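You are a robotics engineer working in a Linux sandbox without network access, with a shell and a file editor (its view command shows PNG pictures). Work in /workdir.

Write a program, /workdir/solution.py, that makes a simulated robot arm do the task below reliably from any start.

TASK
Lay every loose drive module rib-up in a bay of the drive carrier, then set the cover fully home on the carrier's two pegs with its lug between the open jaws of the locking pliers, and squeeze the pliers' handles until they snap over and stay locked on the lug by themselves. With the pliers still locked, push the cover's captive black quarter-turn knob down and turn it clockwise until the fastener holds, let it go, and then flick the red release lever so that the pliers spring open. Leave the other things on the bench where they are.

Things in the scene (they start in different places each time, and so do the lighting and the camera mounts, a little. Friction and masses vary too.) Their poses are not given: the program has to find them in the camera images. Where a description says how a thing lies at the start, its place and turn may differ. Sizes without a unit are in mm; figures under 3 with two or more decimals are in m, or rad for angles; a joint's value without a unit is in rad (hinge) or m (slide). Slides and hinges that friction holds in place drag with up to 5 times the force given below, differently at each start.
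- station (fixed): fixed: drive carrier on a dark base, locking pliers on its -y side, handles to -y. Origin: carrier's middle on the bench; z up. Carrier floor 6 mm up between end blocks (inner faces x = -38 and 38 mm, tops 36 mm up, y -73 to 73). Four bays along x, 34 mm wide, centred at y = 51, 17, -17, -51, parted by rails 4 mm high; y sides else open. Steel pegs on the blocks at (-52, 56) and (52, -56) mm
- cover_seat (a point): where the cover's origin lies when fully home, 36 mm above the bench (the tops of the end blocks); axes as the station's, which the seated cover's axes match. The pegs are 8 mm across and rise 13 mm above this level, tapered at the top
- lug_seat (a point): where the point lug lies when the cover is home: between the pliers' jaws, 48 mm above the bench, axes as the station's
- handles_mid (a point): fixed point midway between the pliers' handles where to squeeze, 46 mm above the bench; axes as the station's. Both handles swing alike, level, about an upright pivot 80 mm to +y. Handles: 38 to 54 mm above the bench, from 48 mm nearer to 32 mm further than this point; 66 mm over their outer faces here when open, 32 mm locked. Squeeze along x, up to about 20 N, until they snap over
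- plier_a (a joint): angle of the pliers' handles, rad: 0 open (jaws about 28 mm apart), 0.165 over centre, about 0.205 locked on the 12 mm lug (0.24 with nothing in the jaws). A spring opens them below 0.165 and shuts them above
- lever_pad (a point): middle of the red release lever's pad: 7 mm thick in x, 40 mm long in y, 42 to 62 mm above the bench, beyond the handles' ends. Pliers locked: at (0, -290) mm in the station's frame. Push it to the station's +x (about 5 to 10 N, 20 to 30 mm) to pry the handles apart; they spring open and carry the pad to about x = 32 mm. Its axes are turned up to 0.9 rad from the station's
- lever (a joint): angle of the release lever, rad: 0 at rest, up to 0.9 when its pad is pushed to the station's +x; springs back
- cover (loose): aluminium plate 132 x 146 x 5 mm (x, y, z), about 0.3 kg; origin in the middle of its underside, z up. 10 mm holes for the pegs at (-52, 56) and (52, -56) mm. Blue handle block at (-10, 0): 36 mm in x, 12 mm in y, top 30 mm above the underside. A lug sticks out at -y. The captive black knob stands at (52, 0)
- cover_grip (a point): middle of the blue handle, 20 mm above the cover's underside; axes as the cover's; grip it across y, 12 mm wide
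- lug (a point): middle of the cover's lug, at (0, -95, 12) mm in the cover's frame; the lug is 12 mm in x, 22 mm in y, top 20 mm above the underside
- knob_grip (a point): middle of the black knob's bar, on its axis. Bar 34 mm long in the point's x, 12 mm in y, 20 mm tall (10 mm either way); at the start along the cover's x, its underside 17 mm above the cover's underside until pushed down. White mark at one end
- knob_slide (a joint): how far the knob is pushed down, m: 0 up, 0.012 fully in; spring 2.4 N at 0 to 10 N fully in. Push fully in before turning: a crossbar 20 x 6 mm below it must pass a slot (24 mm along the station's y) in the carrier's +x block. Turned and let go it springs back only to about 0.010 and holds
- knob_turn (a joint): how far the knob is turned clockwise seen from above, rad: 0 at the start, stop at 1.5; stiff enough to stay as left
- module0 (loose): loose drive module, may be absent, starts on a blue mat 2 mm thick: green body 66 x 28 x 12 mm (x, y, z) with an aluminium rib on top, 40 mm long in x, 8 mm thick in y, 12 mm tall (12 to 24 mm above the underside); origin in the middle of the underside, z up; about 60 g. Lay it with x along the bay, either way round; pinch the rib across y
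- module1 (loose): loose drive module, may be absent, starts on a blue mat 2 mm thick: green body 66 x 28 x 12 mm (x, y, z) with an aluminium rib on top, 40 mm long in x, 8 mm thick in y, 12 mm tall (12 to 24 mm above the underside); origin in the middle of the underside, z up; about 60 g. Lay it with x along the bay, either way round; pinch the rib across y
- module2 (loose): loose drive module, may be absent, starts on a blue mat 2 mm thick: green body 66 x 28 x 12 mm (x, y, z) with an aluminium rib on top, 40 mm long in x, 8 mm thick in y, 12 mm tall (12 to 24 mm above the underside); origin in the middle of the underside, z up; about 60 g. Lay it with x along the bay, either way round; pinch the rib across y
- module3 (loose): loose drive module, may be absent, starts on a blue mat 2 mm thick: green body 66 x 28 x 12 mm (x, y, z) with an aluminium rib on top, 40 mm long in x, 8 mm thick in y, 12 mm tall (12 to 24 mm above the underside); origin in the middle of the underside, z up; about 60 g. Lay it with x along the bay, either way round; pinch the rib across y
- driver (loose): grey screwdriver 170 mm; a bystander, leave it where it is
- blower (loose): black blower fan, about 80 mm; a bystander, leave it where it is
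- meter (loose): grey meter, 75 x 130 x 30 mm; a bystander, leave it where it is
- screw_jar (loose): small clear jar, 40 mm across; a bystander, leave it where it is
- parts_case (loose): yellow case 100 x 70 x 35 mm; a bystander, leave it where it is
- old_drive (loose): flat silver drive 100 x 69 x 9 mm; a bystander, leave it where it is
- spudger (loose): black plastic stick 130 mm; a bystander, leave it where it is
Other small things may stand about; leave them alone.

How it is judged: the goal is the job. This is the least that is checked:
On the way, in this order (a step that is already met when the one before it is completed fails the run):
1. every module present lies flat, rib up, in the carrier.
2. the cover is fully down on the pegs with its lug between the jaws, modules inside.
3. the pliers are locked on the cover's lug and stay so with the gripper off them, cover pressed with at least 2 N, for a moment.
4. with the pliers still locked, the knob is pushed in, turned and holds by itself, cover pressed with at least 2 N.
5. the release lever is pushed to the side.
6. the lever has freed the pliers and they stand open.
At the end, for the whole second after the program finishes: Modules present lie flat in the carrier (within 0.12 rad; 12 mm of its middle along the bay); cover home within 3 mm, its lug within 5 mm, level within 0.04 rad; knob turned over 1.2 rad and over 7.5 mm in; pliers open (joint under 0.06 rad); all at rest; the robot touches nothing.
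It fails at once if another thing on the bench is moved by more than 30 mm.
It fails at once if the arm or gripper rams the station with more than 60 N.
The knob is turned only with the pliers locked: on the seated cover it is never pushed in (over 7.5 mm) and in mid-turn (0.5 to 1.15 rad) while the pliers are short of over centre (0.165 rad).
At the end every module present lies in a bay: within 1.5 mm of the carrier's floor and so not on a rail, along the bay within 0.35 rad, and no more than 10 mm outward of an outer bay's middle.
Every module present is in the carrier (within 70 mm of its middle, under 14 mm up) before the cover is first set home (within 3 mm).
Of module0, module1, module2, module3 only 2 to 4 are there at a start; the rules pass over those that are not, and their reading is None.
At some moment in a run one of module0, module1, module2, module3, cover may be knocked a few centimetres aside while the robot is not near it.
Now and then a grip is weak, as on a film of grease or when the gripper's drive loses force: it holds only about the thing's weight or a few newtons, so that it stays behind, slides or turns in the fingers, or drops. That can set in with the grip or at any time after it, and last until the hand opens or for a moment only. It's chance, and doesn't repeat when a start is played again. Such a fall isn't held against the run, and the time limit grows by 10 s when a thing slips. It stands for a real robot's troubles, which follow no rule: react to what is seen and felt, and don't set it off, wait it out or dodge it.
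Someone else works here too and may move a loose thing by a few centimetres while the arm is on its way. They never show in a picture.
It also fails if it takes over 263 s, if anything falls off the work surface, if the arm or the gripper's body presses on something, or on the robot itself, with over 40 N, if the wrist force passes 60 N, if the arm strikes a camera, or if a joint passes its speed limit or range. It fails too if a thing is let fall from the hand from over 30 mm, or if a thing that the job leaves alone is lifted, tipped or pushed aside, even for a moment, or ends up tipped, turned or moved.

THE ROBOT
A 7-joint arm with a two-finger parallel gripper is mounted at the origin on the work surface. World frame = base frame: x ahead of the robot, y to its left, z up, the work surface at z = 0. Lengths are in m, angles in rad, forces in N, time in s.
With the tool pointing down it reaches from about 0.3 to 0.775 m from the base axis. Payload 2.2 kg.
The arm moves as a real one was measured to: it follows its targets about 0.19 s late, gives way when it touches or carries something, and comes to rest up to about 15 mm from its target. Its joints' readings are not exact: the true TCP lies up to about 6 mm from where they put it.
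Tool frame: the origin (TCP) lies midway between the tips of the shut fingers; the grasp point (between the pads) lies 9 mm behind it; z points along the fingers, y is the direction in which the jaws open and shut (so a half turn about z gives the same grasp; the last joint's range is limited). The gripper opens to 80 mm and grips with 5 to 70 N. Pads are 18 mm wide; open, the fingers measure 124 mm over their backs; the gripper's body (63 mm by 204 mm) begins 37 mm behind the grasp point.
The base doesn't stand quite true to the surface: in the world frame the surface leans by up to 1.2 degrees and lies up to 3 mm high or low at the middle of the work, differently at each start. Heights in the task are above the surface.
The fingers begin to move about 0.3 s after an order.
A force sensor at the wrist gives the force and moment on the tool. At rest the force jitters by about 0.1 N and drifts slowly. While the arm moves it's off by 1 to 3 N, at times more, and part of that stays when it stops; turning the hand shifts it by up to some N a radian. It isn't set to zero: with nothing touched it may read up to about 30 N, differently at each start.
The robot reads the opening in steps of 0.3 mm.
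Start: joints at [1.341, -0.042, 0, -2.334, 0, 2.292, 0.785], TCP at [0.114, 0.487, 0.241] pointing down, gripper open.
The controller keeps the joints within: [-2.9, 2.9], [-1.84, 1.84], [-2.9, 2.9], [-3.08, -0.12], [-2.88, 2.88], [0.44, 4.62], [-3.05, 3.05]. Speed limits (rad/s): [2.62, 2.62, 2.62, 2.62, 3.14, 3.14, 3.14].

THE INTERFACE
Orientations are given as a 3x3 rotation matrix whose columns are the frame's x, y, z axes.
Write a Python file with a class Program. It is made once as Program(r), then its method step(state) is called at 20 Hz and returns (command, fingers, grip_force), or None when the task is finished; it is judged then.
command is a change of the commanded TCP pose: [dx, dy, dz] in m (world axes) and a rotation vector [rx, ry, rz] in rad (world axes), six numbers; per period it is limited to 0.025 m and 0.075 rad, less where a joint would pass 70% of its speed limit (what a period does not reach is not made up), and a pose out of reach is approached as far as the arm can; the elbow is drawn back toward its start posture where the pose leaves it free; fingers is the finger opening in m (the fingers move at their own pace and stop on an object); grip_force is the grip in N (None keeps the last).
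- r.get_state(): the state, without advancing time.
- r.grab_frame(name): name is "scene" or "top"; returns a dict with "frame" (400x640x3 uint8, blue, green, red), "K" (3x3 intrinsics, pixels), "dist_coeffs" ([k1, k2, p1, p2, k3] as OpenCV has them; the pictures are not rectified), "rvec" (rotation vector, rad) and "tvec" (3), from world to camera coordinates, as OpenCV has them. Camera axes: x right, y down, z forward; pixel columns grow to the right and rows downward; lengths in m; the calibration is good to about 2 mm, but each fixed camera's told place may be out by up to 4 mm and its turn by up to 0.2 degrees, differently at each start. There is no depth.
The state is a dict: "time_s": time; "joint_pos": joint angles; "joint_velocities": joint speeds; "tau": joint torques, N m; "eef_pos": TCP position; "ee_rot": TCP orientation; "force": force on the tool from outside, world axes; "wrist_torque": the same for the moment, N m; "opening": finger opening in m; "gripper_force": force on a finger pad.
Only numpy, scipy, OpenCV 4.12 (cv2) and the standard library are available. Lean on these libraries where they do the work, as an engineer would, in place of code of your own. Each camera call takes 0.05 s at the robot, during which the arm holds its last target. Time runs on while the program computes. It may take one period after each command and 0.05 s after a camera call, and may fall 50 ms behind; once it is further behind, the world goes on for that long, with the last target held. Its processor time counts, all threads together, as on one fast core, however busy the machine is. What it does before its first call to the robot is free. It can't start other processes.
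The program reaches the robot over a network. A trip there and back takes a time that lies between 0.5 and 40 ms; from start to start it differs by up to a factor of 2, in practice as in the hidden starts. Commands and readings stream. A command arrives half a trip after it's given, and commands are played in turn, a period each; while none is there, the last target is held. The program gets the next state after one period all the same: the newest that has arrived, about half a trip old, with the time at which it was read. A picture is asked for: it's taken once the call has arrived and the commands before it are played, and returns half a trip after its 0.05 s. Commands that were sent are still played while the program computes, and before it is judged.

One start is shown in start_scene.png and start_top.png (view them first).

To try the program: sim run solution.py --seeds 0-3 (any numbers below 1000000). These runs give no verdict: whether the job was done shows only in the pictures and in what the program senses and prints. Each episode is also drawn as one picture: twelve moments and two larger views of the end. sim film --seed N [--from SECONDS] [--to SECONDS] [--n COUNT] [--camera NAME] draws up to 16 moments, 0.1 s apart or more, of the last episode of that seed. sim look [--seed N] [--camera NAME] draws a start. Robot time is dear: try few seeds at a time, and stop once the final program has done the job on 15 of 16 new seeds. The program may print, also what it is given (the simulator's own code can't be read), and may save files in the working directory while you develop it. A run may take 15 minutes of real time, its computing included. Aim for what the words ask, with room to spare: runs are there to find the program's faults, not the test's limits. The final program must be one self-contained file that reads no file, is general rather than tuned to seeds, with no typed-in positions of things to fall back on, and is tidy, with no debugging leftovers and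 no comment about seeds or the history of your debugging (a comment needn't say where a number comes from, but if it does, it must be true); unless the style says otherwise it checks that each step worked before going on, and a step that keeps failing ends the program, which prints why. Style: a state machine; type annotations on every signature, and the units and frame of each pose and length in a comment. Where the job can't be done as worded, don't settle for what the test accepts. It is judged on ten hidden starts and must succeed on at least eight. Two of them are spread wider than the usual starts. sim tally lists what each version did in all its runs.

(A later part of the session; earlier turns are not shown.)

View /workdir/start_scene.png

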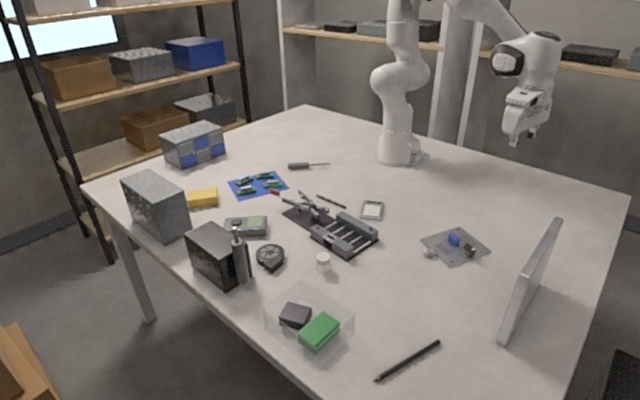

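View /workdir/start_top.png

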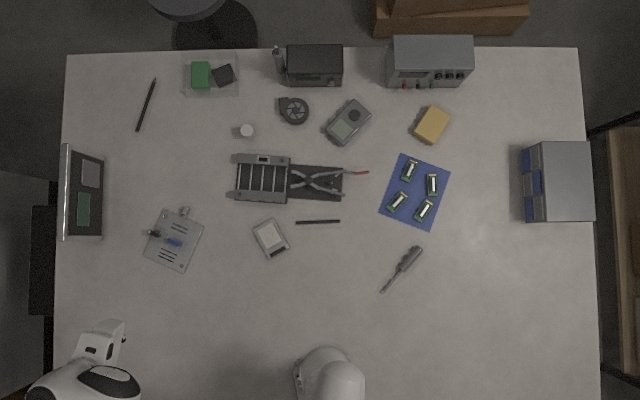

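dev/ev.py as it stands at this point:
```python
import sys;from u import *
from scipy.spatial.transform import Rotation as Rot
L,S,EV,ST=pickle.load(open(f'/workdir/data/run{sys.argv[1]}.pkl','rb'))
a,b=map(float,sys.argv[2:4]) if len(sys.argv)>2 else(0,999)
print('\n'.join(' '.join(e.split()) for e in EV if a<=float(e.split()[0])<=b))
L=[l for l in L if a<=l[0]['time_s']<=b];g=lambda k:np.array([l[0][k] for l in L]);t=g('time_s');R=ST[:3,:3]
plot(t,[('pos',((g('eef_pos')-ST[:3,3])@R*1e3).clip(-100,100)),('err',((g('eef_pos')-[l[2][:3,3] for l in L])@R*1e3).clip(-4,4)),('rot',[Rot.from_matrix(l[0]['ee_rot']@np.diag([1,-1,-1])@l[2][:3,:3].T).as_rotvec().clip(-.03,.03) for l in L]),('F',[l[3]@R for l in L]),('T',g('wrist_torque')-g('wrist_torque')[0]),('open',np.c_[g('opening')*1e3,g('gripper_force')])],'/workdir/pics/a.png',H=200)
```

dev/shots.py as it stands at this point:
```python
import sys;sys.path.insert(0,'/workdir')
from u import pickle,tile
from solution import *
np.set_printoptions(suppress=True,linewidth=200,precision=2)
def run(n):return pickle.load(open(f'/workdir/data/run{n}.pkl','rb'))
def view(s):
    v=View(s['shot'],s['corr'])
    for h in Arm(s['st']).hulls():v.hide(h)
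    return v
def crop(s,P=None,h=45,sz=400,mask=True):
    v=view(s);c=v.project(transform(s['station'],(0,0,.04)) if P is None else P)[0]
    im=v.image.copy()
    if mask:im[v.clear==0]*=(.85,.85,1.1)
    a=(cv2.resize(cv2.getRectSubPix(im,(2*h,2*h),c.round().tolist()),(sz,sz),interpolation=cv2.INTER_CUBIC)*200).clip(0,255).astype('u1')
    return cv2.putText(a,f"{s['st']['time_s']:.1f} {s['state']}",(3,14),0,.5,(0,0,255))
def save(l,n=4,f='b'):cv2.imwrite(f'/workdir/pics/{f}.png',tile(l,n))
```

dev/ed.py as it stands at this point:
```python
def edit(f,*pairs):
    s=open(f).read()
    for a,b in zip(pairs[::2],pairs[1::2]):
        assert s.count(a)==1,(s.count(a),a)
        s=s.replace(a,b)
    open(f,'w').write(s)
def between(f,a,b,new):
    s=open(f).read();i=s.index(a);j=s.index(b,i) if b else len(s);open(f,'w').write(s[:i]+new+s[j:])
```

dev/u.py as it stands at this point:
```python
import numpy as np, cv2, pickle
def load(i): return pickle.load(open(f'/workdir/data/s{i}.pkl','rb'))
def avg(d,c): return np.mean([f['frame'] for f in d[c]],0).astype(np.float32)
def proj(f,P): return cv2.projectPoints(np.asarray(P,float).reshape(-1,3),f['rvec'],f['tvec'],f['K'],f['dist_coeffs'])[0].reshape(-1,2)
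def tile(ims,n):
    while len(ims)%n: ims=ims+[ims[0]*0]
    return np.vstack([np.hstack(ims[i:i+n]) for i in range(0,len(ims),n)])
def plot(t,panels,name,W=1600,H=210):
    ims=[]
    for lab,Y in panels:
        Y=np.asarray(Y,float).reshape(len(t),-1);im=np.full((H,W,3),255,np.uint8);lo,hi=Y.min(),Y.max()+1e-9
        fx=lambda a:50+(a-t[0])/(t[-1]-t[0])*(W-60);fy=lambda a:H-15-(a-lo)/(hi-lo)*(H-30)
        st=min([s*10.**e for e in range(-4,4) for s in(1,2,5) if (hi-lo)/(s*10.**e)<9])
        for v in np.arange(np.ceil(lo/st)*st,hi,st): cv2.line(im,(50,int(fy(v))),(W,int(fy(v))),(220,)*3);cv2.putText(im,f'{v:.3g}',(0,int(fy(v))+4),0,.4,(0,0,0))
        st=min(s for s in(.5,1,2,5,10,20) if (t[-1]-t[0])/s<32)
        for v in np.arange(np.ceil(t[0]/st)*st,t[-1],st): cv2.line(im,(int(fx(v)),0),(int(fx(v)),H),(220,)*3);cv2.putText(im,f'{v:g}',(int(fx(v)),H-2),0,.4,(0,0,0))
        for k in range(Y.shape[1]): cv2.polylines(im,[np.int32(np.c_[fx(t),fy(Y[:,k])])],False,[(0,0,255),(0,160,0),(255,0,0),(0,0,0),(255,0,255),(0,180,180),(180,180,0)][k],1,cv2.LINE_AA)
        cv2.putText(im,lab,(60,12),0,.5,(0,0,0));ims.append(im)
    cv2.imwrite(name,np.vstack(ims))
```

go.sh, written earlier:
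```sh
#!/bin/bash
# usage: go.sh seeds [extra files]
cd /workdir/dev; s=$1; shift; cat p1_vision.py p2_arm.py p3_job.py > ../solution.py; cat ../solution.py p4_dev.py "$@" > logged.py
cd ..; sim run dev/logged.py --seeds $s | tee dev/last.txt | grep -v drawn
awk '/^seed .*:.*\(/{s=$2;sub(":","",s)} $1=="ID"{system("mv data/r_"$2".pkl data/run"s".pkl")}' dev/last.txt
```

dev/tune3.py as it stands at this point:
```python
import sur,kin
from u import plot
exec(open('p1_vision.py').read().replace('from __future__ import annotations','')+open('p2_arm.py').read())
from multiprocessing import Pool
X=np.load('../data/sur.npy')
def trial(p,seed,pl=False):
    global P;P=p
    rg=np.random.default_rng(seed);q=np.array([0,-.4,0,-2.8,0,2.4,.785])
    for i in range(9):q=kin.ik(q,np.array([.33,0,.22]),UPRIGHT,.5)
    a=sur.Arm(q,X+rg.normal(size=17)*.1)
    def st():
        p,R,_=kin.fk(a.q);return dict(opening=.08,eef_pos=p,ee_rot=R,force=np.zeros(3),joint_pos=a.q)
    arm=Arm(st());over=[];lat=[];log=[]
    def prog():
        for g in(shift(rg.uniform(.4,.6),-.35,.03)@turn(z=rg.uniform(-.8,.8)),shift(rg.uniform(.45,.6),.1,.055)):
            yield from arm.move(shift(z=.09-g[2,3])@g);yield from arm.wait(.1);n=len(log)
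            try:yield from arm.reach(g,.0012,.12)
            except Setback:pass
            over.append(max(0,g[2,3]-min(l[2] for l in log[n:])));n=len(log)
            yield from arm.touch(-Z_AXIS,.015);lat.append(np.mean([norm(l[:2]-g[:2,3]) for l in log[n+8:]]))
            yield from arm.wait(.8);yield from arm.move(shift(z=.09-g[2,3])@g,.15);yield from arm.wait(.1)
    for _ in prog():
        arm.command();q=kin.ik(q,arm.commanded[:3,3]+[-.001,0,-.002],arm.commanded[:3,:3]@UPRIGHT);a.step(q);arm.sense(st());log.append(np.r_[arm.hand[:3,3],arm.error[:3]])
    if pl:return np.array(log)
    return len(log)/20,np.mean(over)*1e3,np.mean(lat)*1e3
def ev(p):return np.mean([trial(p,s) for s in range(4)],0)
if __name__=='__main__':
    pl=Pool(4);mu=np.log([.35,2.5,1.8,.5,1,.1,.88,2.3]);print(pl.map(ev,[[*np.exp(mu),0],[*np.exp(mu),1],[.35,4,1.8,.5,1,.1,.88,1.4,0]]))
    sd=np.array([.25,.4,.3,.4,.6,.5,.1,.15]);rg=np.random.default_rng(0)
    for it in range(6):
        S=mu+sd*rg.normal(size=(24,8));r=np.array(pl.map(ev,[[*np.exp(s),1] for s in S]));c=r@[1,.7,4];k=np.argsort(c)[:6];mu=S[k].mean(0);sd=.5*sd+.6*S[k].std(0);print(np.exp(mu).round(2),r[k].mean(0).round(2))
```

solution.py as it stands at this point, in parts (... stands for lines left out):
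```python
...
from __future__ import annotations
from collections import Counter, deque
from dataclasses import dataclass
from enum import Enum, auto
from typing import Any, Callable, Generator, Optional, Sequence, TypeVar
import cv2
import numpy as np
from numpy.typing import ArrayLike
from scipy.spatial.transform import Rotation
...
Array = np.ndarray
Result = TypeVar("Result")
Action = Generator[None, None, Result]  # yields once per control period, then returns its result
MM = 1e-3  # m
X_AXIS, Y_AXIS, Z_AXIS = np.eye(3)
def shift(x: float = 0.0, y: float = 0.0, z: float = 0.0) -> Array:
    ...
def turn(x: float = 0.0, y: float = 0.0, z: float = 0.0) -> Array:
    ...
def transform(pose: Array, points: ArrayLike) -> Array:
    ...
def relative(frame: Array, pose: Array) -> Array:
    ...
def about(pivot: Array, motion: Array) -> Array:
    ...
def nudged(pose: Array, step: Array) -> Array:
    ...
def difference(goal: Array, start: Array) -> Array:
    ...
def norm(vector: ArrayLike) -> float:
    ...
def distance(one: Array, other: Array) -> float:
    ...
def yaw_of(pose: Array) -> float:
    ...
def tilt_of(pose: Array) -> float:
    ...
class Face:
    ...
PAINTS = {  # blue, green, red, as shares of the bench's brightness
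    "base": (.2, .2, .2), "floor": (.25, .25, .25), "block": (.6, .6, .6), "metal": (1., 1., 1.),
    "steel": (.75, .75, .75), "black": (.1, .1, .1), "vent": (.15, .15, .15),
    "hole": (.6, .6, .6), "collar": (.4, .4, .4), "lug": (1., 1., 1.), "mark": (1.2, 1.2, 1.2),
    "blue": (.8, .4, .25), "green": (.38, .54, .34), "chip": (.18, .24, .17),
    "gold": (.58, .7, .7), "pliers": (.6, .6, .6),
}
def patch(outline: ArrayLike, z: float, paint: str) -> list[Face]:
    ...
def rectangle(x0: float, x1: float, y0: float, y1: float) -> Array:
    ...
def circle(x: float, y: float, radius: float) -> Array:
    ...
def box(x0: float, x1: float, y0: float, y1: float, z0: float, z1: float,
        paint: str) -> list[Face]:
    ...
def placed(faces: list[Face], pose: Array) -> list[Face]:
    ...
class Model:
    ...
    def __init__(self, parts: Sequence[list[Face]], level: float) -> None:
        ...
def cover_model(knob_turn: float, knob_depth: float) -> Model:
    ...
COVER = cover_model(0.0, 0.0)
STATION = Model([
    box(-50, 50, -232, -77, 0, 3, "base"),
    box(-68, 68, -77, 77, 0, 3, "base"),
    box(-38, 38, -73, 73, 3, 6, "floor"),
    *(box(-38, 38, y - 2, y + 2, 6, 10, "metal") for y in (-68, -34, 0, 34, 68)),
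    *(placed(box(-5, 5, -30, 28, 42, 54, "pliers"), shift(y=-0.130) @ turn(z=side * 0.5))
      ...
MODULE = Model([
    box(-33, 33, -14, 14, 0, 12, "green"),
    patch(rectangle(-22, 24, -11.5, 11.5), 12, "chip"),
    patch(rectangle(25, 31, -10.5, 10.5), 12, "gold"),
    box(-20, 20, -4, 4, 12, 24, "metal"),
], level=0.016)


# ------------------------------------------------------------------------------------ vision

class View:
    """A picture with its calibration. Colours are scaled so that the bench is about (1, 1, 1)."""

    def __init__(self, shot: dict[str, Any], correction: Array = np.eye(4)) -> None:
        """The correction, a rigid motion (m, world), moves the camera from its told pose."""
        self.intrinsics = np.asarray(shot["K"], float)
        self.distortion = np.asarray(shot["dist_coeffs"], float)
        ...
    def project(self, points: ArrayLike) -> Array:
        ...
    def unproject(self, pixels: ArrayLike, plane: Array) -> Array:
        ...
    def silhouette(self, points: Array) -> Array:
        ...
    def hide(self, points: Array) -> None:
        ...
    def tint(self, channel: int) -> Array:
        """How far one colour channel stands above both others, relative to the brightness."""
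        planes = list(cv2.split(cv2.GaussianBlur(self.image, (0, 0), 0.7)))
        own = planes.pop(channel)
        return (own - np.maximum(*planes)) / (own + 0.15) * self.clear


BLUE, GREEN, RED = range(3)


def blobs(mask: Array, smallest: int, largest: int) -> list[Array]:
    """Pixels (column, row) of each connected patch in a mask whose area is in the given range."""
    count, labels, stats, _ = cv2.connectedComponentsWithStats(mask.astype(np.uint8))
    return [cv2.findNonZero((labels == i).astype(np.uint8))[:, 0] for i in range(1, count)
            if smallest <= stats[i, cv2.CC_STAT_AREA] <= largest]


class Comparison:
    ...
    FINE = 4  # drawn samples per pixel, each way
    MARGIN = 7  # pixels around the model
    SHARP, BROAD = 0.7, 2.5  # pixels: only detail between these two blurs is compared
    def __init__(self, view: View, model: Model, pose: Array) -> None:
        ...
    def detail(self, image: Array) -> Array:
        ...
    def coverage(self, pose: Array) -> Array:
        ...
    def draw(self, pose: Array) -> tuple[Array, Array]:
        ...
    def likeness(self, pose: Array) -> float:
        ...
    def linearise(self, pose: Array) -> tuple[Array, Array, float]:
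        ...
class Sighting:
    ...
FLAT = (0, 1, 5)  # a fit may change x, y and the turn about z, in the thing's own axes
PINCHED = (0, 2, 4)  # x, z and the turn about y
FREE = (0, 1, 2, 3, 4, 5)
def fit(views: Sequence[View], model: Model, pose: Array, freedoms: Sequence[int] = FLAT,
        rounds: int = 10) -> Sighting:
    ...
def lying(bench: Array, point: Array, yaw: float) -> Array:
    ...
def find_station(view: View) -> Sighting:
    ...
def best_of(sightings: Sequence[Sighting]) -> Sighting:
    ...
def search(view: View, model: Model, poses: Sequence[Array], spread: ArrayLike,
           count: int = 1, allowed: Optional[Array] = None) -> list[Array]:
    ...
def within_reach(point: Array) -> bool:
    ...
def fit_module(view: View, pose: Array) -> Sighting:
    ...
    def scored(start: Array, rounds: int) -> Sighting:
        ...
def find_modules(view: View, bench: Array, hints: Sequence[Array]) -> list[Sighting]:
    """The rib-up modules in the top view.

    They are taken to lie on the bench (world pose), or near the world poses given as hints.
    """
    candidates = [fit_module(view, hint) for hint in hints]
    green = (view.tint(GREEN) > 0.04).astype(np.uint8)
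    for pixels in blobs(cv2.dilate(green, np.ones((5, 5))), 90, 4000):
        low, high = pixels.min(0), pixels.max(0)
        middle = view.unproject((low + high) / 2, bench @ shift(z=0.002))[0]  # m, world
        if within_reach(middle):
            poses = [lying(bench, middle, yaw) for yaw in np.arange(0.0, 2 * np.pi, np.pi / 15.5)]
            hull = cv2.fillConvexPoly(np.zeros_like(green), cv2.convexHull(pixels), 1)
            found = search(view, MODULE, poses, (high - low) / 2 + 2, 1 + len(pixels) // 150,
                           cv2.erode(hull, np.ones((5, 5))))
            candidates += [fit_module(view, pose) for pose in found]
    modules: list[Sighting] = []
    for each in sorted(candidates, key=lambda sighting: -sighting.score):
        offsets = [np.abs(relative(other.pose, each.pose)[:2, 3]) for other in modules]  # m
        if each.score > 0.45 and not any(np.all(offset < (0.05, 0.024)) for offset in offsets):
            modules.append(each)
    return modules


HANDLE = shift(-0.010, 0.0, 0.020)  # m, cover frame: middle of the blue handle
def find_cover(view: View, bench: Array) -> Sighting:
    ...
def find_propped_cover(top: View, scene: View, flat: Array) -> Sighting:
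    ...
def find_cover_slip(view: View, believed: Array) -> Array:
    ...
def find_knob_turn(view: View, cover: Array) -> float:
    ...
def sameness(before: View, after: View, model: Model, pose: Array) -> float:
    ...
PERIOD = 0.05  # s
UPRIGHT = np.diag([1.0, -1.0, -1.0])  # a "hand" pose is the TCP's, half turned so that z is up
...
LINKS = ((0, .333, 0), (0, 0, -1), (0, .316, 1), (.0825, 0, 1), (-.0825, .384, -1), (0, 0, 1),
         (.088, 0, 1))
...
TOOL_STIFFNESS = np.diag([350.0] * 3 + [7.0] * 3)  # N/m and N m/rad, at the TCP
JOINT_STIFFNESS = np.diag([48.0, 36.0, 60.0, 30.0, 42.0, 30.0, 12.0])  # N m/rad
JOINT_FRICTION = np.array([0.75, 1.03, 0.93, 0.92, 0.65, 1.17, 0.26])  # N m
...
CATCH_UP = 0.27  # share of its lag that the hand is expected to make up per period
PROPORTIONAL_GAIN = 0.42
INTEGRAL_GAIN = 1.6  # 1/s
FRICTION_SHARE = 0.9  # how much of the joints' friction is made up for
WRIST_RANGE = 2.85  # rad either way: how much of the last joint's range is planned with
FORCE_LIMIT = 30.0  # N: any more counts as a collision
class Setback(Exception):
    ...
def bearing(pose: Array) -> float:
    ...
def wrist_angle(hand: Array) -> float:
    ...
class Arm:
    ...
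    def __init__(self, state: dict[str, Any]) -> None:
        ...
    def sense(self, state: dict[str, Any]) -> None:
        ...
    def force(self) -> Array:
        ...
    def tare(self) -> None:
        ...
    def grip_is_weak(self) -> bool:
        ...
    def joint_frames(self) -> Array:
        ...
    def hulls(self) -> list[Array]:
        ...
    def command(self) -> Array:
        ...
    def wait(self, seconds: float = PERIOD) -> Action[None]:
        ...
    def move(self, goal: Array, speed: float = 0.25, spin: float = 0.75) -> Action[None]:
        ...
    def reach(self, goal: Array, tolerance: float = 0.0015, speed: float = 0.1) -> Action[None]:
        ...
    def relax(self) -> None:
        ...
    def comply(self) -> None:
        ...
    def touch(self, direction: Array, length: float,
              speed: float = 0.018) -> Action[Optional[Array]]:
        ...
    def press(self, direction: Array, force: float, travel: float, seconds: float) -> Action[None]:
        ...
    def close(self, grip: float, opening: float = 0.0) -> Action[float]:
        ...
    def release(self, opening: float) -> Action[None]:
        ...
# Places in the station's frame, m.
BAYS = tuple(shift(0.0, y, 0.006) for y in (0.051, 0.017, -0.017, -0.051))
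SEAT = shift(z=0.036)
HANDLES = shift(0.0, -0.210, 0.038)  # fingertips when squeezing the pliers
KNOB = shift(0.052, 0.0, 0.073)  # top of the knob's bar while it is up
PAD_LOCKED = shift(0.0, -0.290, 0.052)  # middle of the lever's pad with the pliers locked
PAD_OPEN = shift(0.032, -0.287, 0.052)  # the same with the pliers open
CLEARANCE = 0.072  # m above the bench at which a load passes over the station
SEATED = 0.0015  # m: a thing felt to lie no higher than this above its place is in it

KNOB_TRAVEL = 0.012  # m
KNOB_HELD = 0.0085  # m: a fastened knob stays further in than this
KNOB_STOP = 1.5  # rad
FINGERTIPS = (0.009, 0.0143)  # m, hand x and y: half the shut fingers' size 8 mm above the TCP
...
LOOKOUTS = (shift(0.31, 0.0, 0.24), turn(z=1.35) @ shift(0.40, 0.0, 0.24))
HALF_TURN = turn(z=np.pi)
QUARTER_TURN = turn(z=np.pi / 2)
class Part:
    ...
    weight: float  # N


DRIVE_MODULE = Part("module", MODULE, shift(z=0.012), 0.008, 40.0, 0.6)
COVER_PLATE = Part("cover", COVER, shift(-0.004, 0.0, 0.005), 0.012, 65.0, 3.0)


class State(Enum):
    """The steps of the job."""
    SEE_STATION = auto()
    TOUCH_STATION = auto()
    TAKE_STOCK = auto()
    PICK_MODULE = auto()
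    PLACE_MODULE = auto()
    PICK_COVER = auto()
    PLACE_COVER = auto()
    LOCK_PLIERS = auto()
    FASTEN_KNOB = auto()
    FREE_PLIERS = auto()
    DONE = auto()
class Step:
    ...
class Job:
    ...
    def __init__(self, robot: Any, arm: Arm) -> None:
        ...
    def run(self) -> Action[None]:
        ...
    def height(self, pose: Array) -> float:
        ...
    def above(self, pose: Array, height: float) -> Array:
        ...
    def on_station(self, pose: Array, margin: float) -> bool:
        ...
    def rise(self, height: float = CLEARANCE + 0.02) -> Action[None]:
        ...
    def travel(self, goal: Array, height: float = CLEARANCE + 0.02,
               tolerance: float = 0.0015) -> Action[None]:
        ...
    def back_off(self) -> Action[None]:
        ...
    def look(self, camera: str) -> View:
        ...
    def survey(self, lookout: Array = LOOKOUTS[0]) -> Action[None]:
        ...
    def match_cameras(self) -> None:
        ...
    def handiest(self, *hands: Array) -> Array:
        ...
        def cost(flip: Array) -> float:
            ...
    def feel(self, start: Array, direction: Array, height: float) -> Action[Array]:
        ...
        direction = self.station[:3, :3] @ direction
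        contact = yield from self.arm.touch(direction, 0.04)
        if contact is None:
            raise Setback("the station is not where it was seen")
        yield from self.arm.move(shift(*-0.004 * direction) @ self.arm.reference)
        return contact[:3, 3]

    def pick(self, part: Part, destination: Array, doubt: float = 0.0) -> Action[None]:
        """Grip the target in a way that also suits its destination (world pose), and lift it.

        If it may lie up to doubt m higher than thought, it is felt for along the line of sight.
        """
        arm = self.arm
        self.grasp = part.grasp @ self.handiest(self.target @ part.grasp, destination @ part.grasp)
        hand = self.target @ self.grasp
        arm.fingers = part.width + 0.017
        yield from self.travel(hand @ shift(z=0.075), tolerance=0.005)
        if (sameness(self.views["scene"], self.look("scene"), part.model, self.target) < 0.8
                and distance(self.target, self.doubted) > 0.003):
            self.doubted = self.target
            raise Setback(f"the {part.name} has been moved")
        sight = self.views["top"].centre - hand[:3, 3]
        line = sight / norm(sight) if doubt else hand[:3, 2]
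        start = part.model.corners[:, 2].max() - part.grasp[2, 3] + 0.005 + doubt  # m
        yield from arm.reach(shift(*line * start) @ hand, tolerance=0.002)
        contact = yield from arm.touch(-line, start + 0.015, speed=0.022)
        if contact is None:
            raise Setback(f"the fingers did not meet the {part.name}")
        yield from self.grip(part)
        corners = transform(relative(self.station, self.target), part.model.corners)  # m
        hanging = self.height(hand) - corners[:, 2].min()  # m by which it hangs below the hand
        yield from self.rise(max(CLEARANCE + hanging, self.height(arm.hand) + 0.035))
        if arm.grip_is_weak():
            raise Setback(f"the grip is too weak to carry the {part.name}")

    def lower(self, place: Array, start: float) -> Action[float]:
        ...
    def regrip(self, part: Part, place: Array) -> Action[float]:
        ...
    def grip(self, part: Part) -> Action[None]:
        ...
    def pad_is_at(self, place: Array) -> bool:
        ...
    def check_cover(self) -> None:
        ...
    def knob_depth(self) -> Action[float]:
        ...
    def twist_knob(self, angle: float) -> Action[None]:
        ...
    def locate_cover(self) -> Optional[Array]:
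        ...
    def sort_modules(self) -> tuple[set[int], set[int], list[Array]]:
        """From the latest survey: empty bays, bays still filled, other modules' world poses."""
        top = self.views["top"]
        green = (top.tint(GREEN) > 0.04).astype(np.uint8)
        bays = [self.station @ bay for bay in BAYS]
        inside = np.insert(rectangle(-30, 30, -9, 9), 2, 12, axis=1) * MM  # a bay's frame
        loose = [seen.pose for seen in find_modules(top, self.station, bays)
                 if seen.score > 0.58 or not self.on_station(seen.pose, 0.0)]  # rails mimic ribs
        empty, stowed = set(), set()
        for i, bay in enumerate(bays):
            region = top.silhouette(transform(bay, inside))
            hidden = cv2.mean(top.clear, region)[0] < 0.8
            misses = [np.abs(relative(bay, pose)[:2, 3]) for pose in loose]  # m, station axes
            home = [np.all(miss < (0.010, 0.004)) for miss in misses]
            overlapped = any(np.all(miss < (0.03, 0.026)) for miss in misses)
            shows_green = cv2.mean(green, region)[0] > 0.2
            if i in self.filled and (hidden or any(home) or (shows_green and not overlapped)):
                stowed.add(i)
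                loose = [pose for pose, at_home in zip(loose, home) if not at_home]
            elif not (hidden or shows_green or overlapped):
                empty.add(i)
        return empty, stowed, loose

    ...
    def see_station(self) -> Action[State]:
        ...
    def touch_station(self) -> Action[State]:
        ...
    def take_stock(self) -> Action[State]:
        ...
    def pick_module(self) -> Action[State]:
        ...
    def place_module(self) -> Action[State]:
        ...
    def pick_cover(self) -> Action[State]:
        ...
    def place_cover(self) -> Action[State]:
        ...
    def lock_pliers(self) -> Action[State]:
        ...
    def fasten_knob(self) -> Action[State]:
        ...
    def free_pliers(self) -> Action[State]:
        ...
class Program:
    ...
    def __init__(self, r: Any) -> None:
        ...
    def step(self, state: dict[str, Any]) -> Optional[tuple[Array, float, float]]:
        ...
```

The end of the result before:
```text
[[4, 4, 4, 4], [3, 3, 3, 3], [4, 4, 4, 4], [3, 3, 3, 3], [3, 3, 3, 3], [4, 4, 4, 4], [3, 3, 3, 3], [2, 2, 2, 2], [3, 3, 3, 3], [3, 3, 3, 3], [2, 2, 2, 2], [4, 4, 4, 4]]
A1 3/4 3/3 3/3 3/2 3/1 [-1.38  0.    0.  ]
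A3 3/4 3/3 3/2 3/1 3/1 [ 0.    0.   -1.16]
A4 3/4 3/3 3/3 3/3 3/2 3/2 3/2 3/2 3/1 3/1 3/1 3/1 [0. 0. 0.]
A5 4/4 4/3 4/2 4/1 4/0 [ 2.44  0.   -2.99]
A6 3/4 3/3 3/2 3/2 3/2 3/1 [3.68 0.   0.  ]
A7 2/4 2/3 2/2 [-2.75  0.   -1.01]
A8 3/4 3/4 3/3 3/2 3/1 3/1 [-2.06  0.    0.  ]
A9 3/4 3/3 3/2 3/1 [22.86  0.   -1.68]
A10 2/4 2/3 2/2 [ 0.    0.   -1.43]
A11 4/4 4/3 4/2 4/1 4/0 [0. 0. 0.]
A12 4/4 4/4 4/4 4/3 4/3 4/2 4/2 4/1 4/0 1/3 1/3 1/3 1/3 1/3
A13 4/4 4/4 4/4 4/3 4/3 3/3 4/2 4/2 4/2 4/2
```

```bash
cd /workdir; md5sum solution.py; sim run solution.py --seeds 100-103 | tee dev/v1.txt; sim run solution.py --seeds 104-107 | tee dev/v2.txt
```

```text
96fec24e887c305649286602ec71feef  solution.py
seed 100: ran (184.12 s, 7.58 s of it while the program computed)
  peaks (forces smoothed over 0.04 s; joint_speed as a share of its limit): {'wrist_N': 35.95, 'joint_speed': 0.55}; upsets: ['cover knocked at 7.6 s']
  printed:
    34.1 s, PICK_MODULE: the load slipped from the fingers
    59.4 s, PICK_MODULE: the load slipped from the fingers
    97.5 s, PICK_COVER: the cover has been moved
    111.0 s, PLACE_COVER: the hand ran into something
    123.8 s, PICK_COVER: the hand ran into something
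    131.4 s, PICK_COVER: the cover has been moved
    143.4 s, PICK_COVER: the hand ran into something
    155.1 s, PICK_COVER: the cover has been moved
    167.2 s, PLACE_COVER: the hand ran into something
    180.6 s, PICK_COVER: the hand ran into something
    Giving up: PICK_COVER failed 6 times (the hand ran into something).
seed 101: ran (132.99 s, 1.73 s of it while the program computed)
  peaks (forces smoothed over 0.04 s; joint_speed as a share of its limit): {'wrist_N': 19.3, 'joint_speed': 0.62}; upsets: ['module0 knocked at 28.5 s']
  printed:
    Job done with 3 modules.
seed 102: ran (135.09 s, 1.61 s of it while the program computed)
  peaks (forces smoothed over 0.04 s; joint_speed as a share of its limit): {'wrist_N': 19.2, 'joint_speed': 0.57}; upsets: ['module3 knocked at 10.1 s', 'cover was moved 26 mm at 14.1 s']
  printed:
    Job done with 3 modules.
seed 103: ran (166.82 s, 2.27 s of it while the program computed)
  peaks (forces smoothed over 0.04 s; joint_speed as a share of its limit): {'wrist_N': 19.45, 'joint_speed': 0.56}; upsets: ['module3 knocked at 21.9 s', 'cover was moved 18 mm at 89.8 s']
  printed:
    50.0 s, PICK_MODULE: the load slipped from the fingers
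    91.8 s, PICK_COVER: the cover has been moved
    Job done with 3 modules.
seed 100 drawn, picture: /workdir/pics/film_35_100.png
seed 101 drawn, picture: /workdir/pics/film_35_101.png
seed 102 drawn, picture: /workdir/pics/film_35_102.png
seed 103 drawn, picture: /workdir/pics/film_35_103.png
4 run
seed 104: ran (137.11 s, 1.82 s of it while the program computed)
  peaks (forces smoothed over 0.04 s; joint_speed as a share of its limit): {'wrist_N': 19.65, 'joint_speed': 0.55}; upsets: ['module0 knocked at 27.2 s']
  printed:
    29.6 s, PICK_MODULE: the module has been moved
    Job done with 3 modules.
seed 105: ran (132.17 s, 1.52 s of it while the program computed)
  peaks (forces smoothed over 0.04 s; joint_speed as a share of its limit): {'wrist_N': 19.42, 'joint_speed': 0.58}; upsets: ['cover was moved 29 mm at 14.7 s', 'module1 knocked at 27.3 s']
  printed:
    Job done with 3 modules.
seed 106: ran (157.85 s, 2.23 s of it while the program computed)
  peaks (forces smoothed over 0.04 s; joint_speed as a share of its limit): {'wrist_N': 19.66, 'joint_speed': 0.57}; upsets: ['module1 knocked at 42.2 s']
  printed:
    77.5 s, TAKE_STOCK: a module or the cover is not to be seen
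    Job done with 4 modules.
seed 107: ran (165.52 s, 2.35 s of it while the program computed)
  peaks (forces smoothed over 0.04 s; joint_speed as a share of its limit): {'wrist_N': 18.98, 'joint_speed': 0.53}; upsets: ['module1 knocked at 48.0 s']
  printed:
    86.3 s, PICK_MODULE: the load slipped from the fingers
    Job done with 4 modules.
seed 104 drawn, picture: /workdir/pics/film_39_104.png
seed 105 drawn, picture: /workdir/pics/film_39_105.png
seed 106 drawn, picture: /workdir/pics/film_39_106.png
seed 107 drawn, picture: /workdir/pics/film_39_107.png
4 run
```

View /workdir/pics/film_35_100.png

```bash
cd /workdir/dev; cat > x_s2.py <<'E'
_b=Job.back_off
def bo(s):
    if s.state.name in('PLACE_COVER','TAKE_STOCK'):yield;raise SystemError('stop')
    yield from _b(s)
Job.back_off=bo
def hook(s,o):return None if s.job.state.name=='LOCK_PLIERS' else o
E
./go.sh 100 x_s2.py; python3 ev.py 100 | tail -22; ./go.sh 106 x_s2.py; python3 ev.py 106 | grep find_
```

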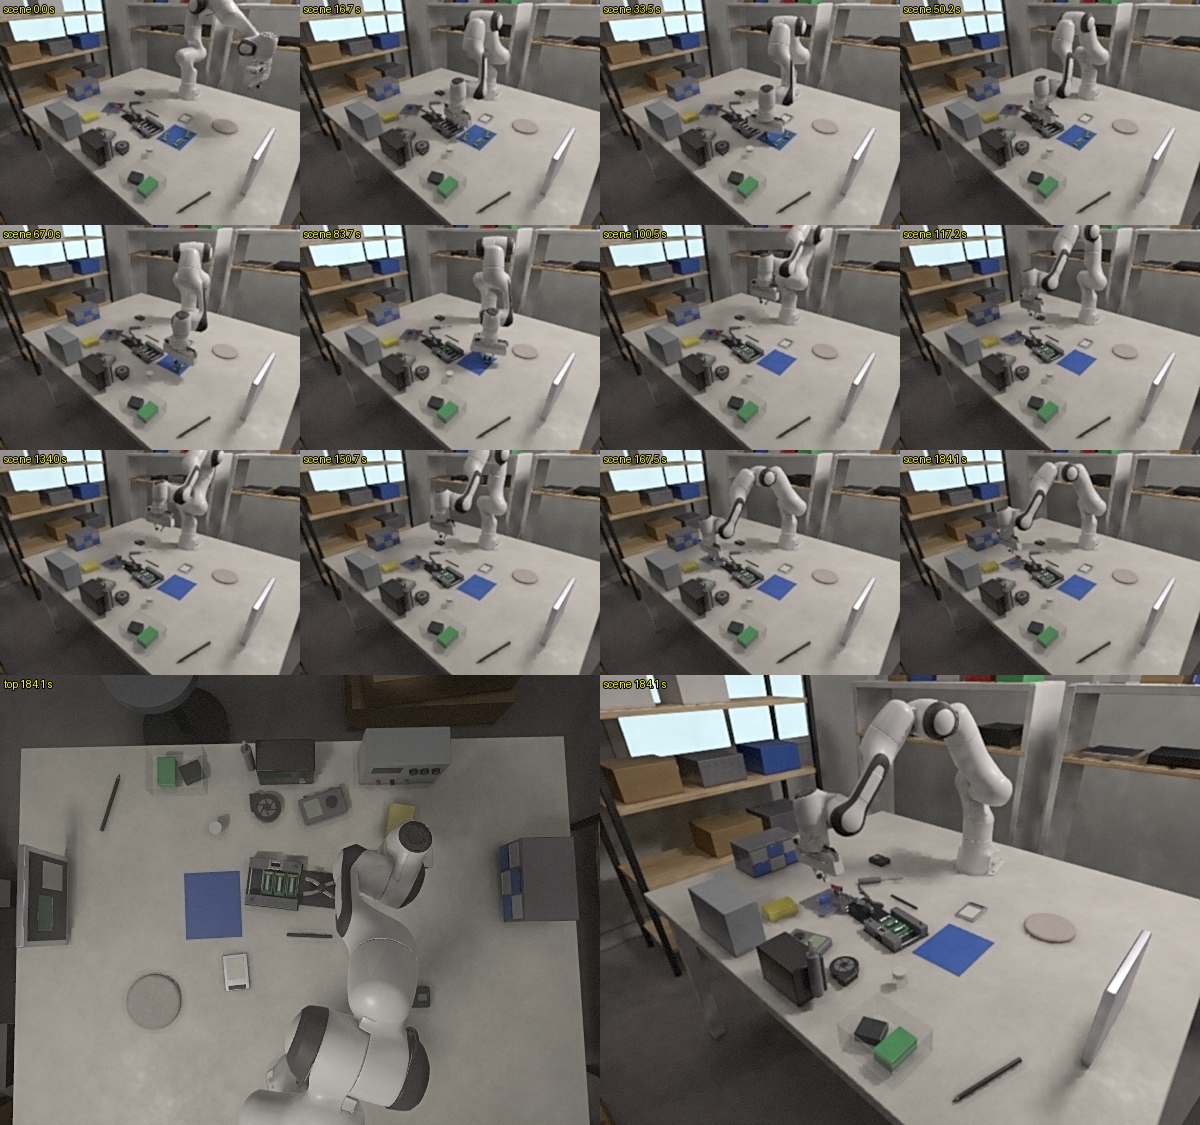

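```text
seed 100: ran (76.91 s, 1.11 s of it while the program computed)
  peaks (forces smoothed over 0.04 s; joint_speed as a share of its limit): {'wrist_N': 41.2, 'joint_speed': 0.53}; upsets: ['cover knocked at 7.6 s']
  printed:
    61.8 s, PICK_COVER: the cover has been moved
    75.4 s, PLACE_COVER: the hand ran into something
    ID 48949 corr [ 4.2  2.5  0.6 -8.3] [ 4.4 -2.8 -0.8 -8.3] lean [   4.2    1.7 1000. ]
1 run
32.7 touch [-131.1 201.4 14.3 556.2 4.8] F[-1.4 -1.1 5.4]
33.5 close 7.6 40N F[ 0. -0. 0.3]
34.5 == PLACE_MODULE
39.9 touch [ 0.7 -50.7 18.1 0.1 3.2] F[-1. 0.2 3.8]
40.4 == TAKE_STOCK
43.2 find_modules [ 2.6 -50.6 -1.5] [-19.8 133.6 440.4]
43.2 == PICK_MODULE
48.5 touch [-19.7 133. 13.9 440.3 4. ] F[-2.1 -0.9 6.1]
49.3 close 7.6 40N F[ 0.1 -0.1 0. ]
50.3 == PLACE_MODULE
55.4 touch [ 0.6 -16.7 18. 0. 3.5] F[-1. -0. 4.3]
55.9 == TAKE_STOCK
58.7 find_cover [ 43.9 -352.4 -0. 2242.2 0. ] 0.80
58.7 find_modules [ 2.1 -50.8 9.7] [ 2. -16.5 2.9]
58.7 == PICK_COVER
63.0 == TAKE_STOCK
64.9 find_cover [ 43.8 -352.3 0. 2241.7 0. ] 0.77
64.9 find_modules [ 1.9 -50.8 8. ] [ 2. -16.4 -1.9]
64.9 == PICK_COVER
71.5 touch [ 46.2 -355.4 5.5 -899.4 0.9] F[-1.8 1.1 6.2]
72.2 close 11.7 65N F[-0.8 0.4 1.8]
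73.2 == PLACE_COVER
seed 106: ran (129.26 s, 2.18 s of it while the program computed)
  peaks (forces smoothed over 0.04 s; joint_speed as a share of its limit): {'wrist_N': 12.17, 'joint_speed': 0.53}; upsets: ['module1 knocked at 42.2 s']
  printed:
    82.0 s, PICK_MODULE: the load slipped from the fingers
    ID 236438 corr [ 3.8 -0.3  0.6 -4.7] [ 2.2 -2.5 -0.1 -4.7] lean [-19.1 -12.6 999.7]
1 run
27.0 find_modules [-135.7 77.9 -366.3] [-136.8 161.9 275.7] [-226.7 79.5 101.3]
43.3 find_modules [ 0.1 -50.9 2. ] [-128.4 160.4 276.8] [-226.7 79.5 101.3] [-179.8 177.6 2659. ]
59.3 find_modules [ 2.2 -50.8 0. ] [ 0.5 -16.9 4.4] [-226.2 79.8 101.3]
75.1 find_modules [ 0.4 16.3 -12.4] [ 1.2 -17.1 -12.7] [ 2.5 -50.8 -11.7] [-192.9 182.4 -272.8]
85.3 find_modules [ 0.3 -17.8 -8.2] [ 0.2 16.2 -12. ] [ 2.6 -50.8 -11.2]
87.8 find_modules [ 0.5 -17.7 -8.4] [ 0.4 16.2 4. ] [ -0.1 -51.4 -3.1] [-191.6 185.2 -202.7]
104.5 find_cover [ -14.2 -617.3 -0. -2627.5 0. ] 0.76
104.5 find_modules [ 2.4 -17.9 -1. ] [-0.2 16.2 2.8] [ 0.7 -50.7 -17. ] [ 1.1 52.9 0. ]
117.2 find_cover_slip [ 0.5 0. -1.7]
```

```bash
cd /workdir/dev; cp ../data/run100.pkl ../data/runA100.pkl; cp ../data/run106.pkl ../data/runA106.pkl; python3 -c "
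from shots import *
S=run(100)[1];o=[crop(s,transform(S[-1]['station'],(.03,-.33,0)),h=45,mask=False) for s in S if 58<s['st']['time_s']<62]
S=run(106)[1];o+=[crop(s,transform(S[-1]['station'],(-.12,.1,0)),h=90) for s in S if s['cam']=='top' and round(s['st']['time_s']) in(0,27,85)]
save(o,3)"
```

View /workdir/pics/b.png

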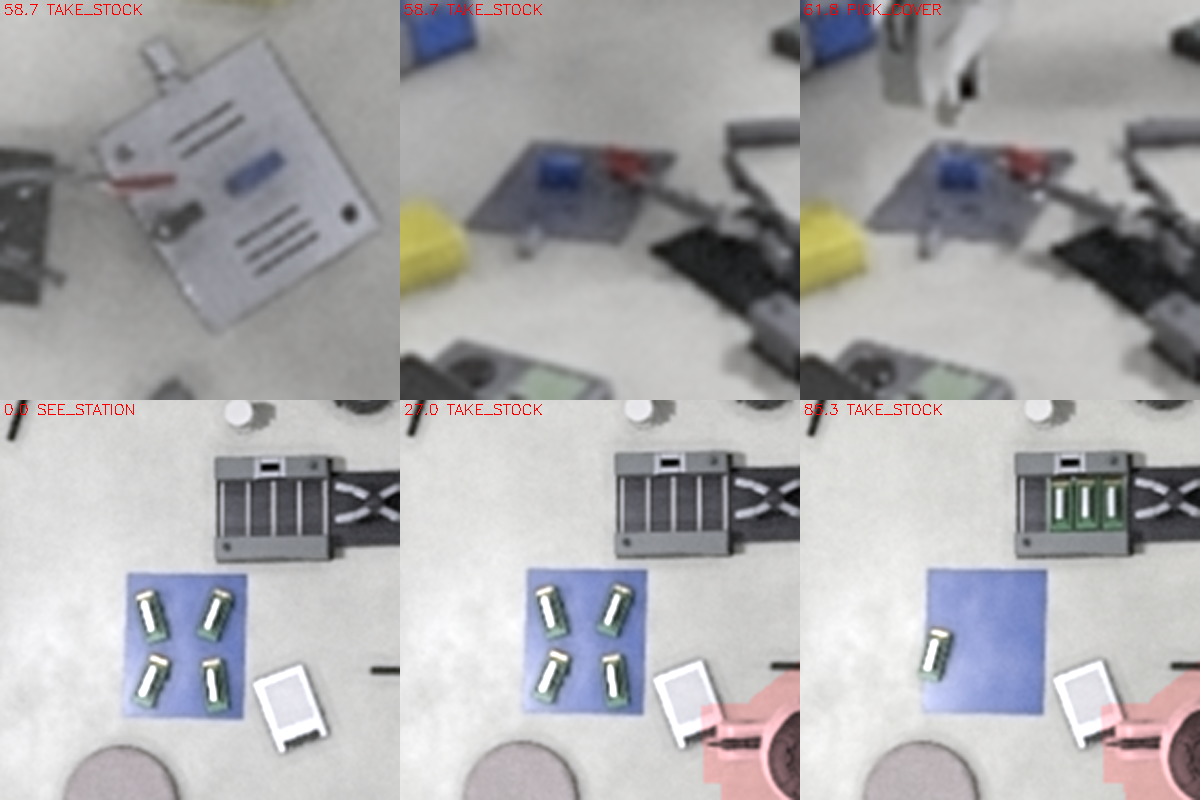

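```bash
cd /workdir/dev; python3 - <<'E'
from ed import *
f='p1_vision.py'
edit(f,'''    green = (view.tint(GREEN) > 0.04).astype(np.uint8)
    for pixels''','''    green = view.greenish()
    for pixels''','''

BLUE, GREEN, RED = range(3)
''','''
    def greenish(self) -> Array:
        """Mask of the green pixels, including those into which the mat's blue has bled."""
        blue, green, red = cv2.split(cv2.GaussianBlur(self.image, (0, 0), 0.7) + 0.15)
        return ((red < 0.94 * green) & (blue < 1.06 * green)) * self.clear

    def clutter(self) -> Array:
        """Mask of the pixels that show neither the bare bench nor the blue mat."""
        coarse = cv2.convertScaleAbs(self.image, alpha=100.0)  # per cent of the bench's brightness
        odd = cv2.absdiff(coarse, cv2.medianBlur(coarse, 121)).max(axis=2) > 18
        return odd & (self.tint(BLUE) < 0.1)
''','''class View:''','''BLUE, GREEN, RED = range(3)


class View:''')
f='p3_job.py'
edit(f,'green = (top.tint(GREEN) > 0.04).astype(np.uint8)','green = top.greenish()',
'''CLEARANCE = 0.072''','''OVERHANG = np.vstack([  # x and y along the open handles and the lever, under which things can slide
    np.linspace((-0.020, -0.160), (-0.036, -0.244), 9),
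    np.linspace((0.020, -0.160), (0.036, -0.244), 9),
    np.linspace((0.028, -0.250), (0.036, -0.310), 7)])
CLEARANCE = 0.072''',
'''        corners = transform(relative(self.station, self.target), part.model.corners)  # m
        hanging = self.height(hand) - corners[:, 2].min()  # m by which it hangs below the hand
''','''        short = relative(hand, contact)[2, 3]  # m: the gripper's body may have met the pliers first
        if short > 0.005 and not doubt:
            self.grasp, hand = self.grasp @ shift(z=short), contact
        corners = transform(relative(self.station, self.target), part.model.corners)  # m
        if self.height(contact) < 0.03 and is_overhung(corners):
            aside = self.station[:3, :3] @ (self.way_out(corners) + 0.003 * Z_AXIS)  # m, world
            yield from arm.reach(shift(*aside) @ arm.reference, 0.004, speed=0.04)
        hanging = self.height(hand) - corners[:, 2].min()  # m by which it hangs below the hand
''','''    def pick(self''','''    def way_out(self, corners: Array) -> Array:
        """A short, free slide that takes a thing's corners from under the pliers; m, station frame."""
        top = self.views["top"]
        own = cv2.dilate(top.silhouette(transform(self.station, corners)), np.ones((5, 5)))
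        clutter = top.clutter() & (own == 0)

        def cost(slide: Array) -> float:
            swept = top.silhouette(transform(self.station, np.vstack([corners, corners + slide])))
            return norm(slide) + MM * np.count_nonzero(cv2.dilate(swept, np.ones((5, 5))) * clutter)

        slides = [length * turn(z=way)[:3, 0] for length in np.arange(0.01, 0.16, 0.01)
                  for way in np.arange(16) * np.pi / 8]
        return min((slide for slide in slides if not is_overhung(corners + slide)), key=cost,
                   default=np.zeros(3))

    def pick(self''','''class State(Enum):''','''def is_overhung(corners: Array) -> bool:
    """Whether the pliers reach over a thing with these corners (m, station frame), or nearly so."""
    outline = cv2.convexHull((corners[:, :2] / MM).astype(np.float32))  # mm
    return any(cv2.pointPolygonTest(outline, point.tolist(), True) > -11 for point in OVERHANG / MM)


class State(Enum):''','A short, free slide that takes a thing\'s corners from under the pliers; m, station frame.','A short, free slide that takes corners out from under the pliers; m, station frame.')
E
cat p1_vision.py p2_arm.py p3_job.py > ../solution.py; awk 'length>100{print FILENAME": "FNR}' ../solution.py; cat > t5.py <<'E'
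from shots import *
from u import load
import time
print([[len(find_modules(View(f),np.eye(4),[])) for f in load(i)['top'][:3]] for i in range(12)])
ims=[];ins=np.insert(rectangle(-30,30,-9,9),2,12,axis=1)*MM
for n in 'A106 A100 A1 A2 A3 A4 A5 A6 A7 A8 A9 A10 A11 A12 A13'.split():
  o=[];T=[s for s in run(n)[1] if s['state']=='TAKE_STOCK' and s['cam']=='top'][:8]
  for s in T:
      j=Job(None,None);j.station=s['station'];v=j.views['top']=view(s);t=time.process_time();e,_,l=j.sort_modules();t=time.process_time()-t;o.append(f'{len(l)}/{len(e)}:{min(m.score for m in find_modules(v,j.station,[])):.2f}')
  v=view(T[1]);print(n,*o,np.array([cv2.mean(v.greenish(),v.silhouette(transform(j.station@b,ins)))[0] for b in BAYS]),round(t,2))
  ims.append((v.image*110+np.dstack([v.clear*0,v.greenish()*130,v.clutter()*90]))[50:330,80:560].clip(0,255).astype('u1'))
save(ims[:12],4)
E
OMP_NUM_THREADS=1 python3 t5.py
```

View /workdir/pics/b.png

```text
[[4, 4, 4], [3, 3, 3], [4, 4, 4], [3, 3, 3], [3, 3, 3], [4, 4, 4], [3, 3, 3], [2, 2, 2], [3, 3, 3], [3, 3, 3], [2, 2, 2], [4, 4, 4]]
A106 4/4:0.68 4/3:0.65 4/2:0.68 4/1:0.68 4/1:0.67 4/1:0.62 4/0:0.81 [0.   0.   0.   0.53] 0.31
A100 3/4:0.77 3/3:0.77 3/2:0.77 3/2:0.72 [0.   0.   0.   0.75] 0.4
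A1 3/4:0.78 3/3:0.77 3/3:0.79 3/2:0.77 3/1:0.83 [0.8 0.  0.  0. ] 0.3
A2 4/4:0.75 4/3:0.76 4/2:0.77 3/2:0.76 2/2:0.79 2/2:0.77 2/2:0.79 2/2:0.72 [0.65 0.   0.   0.  ] 0.21
A3 3/4:0.75 3/3:0.75 3/2:0.76 3/1:0.85 3/1:0.88 [0.72 0.   0.   0.  ] 0.32
A4 3/4:0.80 3/3:0.80 3/3:0.80 3/3:0.80 3/2:0.80 3/2:0.79 3/2:0.79 3/2:0.79 [0.69 0.02 0.   0.  ] 0.42
A5 4/4:0.66 4/3:0.67 4/2:0.69 4/1:0.70 4/0:0.83 [0.   0.   0.   0.82] 0.33
A6 4/4:0.54 4/3:0.55 3/2:0.69 3/2:0.70 3/2:0.69 3/1:0.69 [0.   0.   0.   0.57] 0.24
A7 2/4:0.78 2/3:0.70 2/2:0.89 [0.68 0.   0.   0.  ] 0.24
A8 3/4:0.80 3/4:0.80 3/3:0.81 3/2:0.85 3/1:0.89 3/1:0.90 [0. 0. 0. 0.] 0.32
A9 3/4:0.69 3/3:0.68 3/2:0.69 3/1:0.88 [0.   0.   0.   0.72] 0.24
A10 2/4:0.82 2/3:0.81 2/2:0.84 [0.63 0.   0.   0.  ] 0.26
A11 4/4:0.79 4/3:0.80 4/2:0.80 4/1:0.79 4/0:0.89 [0.   0.   0.   0.86] 0.37
A12 4/4:0.75 4/4:0.76 4/4:0.75 4/3:0.75 4/3:0.74 4/2:0.76 4/2:0.76 4/1:0.76 [0. 0. 0. 0.] 0.36
A13 4/4:0.73 4/4:0.72 4/4:0.72 4/3:0.71 4/3:0.72 3/3:0.73 4/2:0.71 4/2:0.73 [0. 0. 0. 0.] 0.45
```

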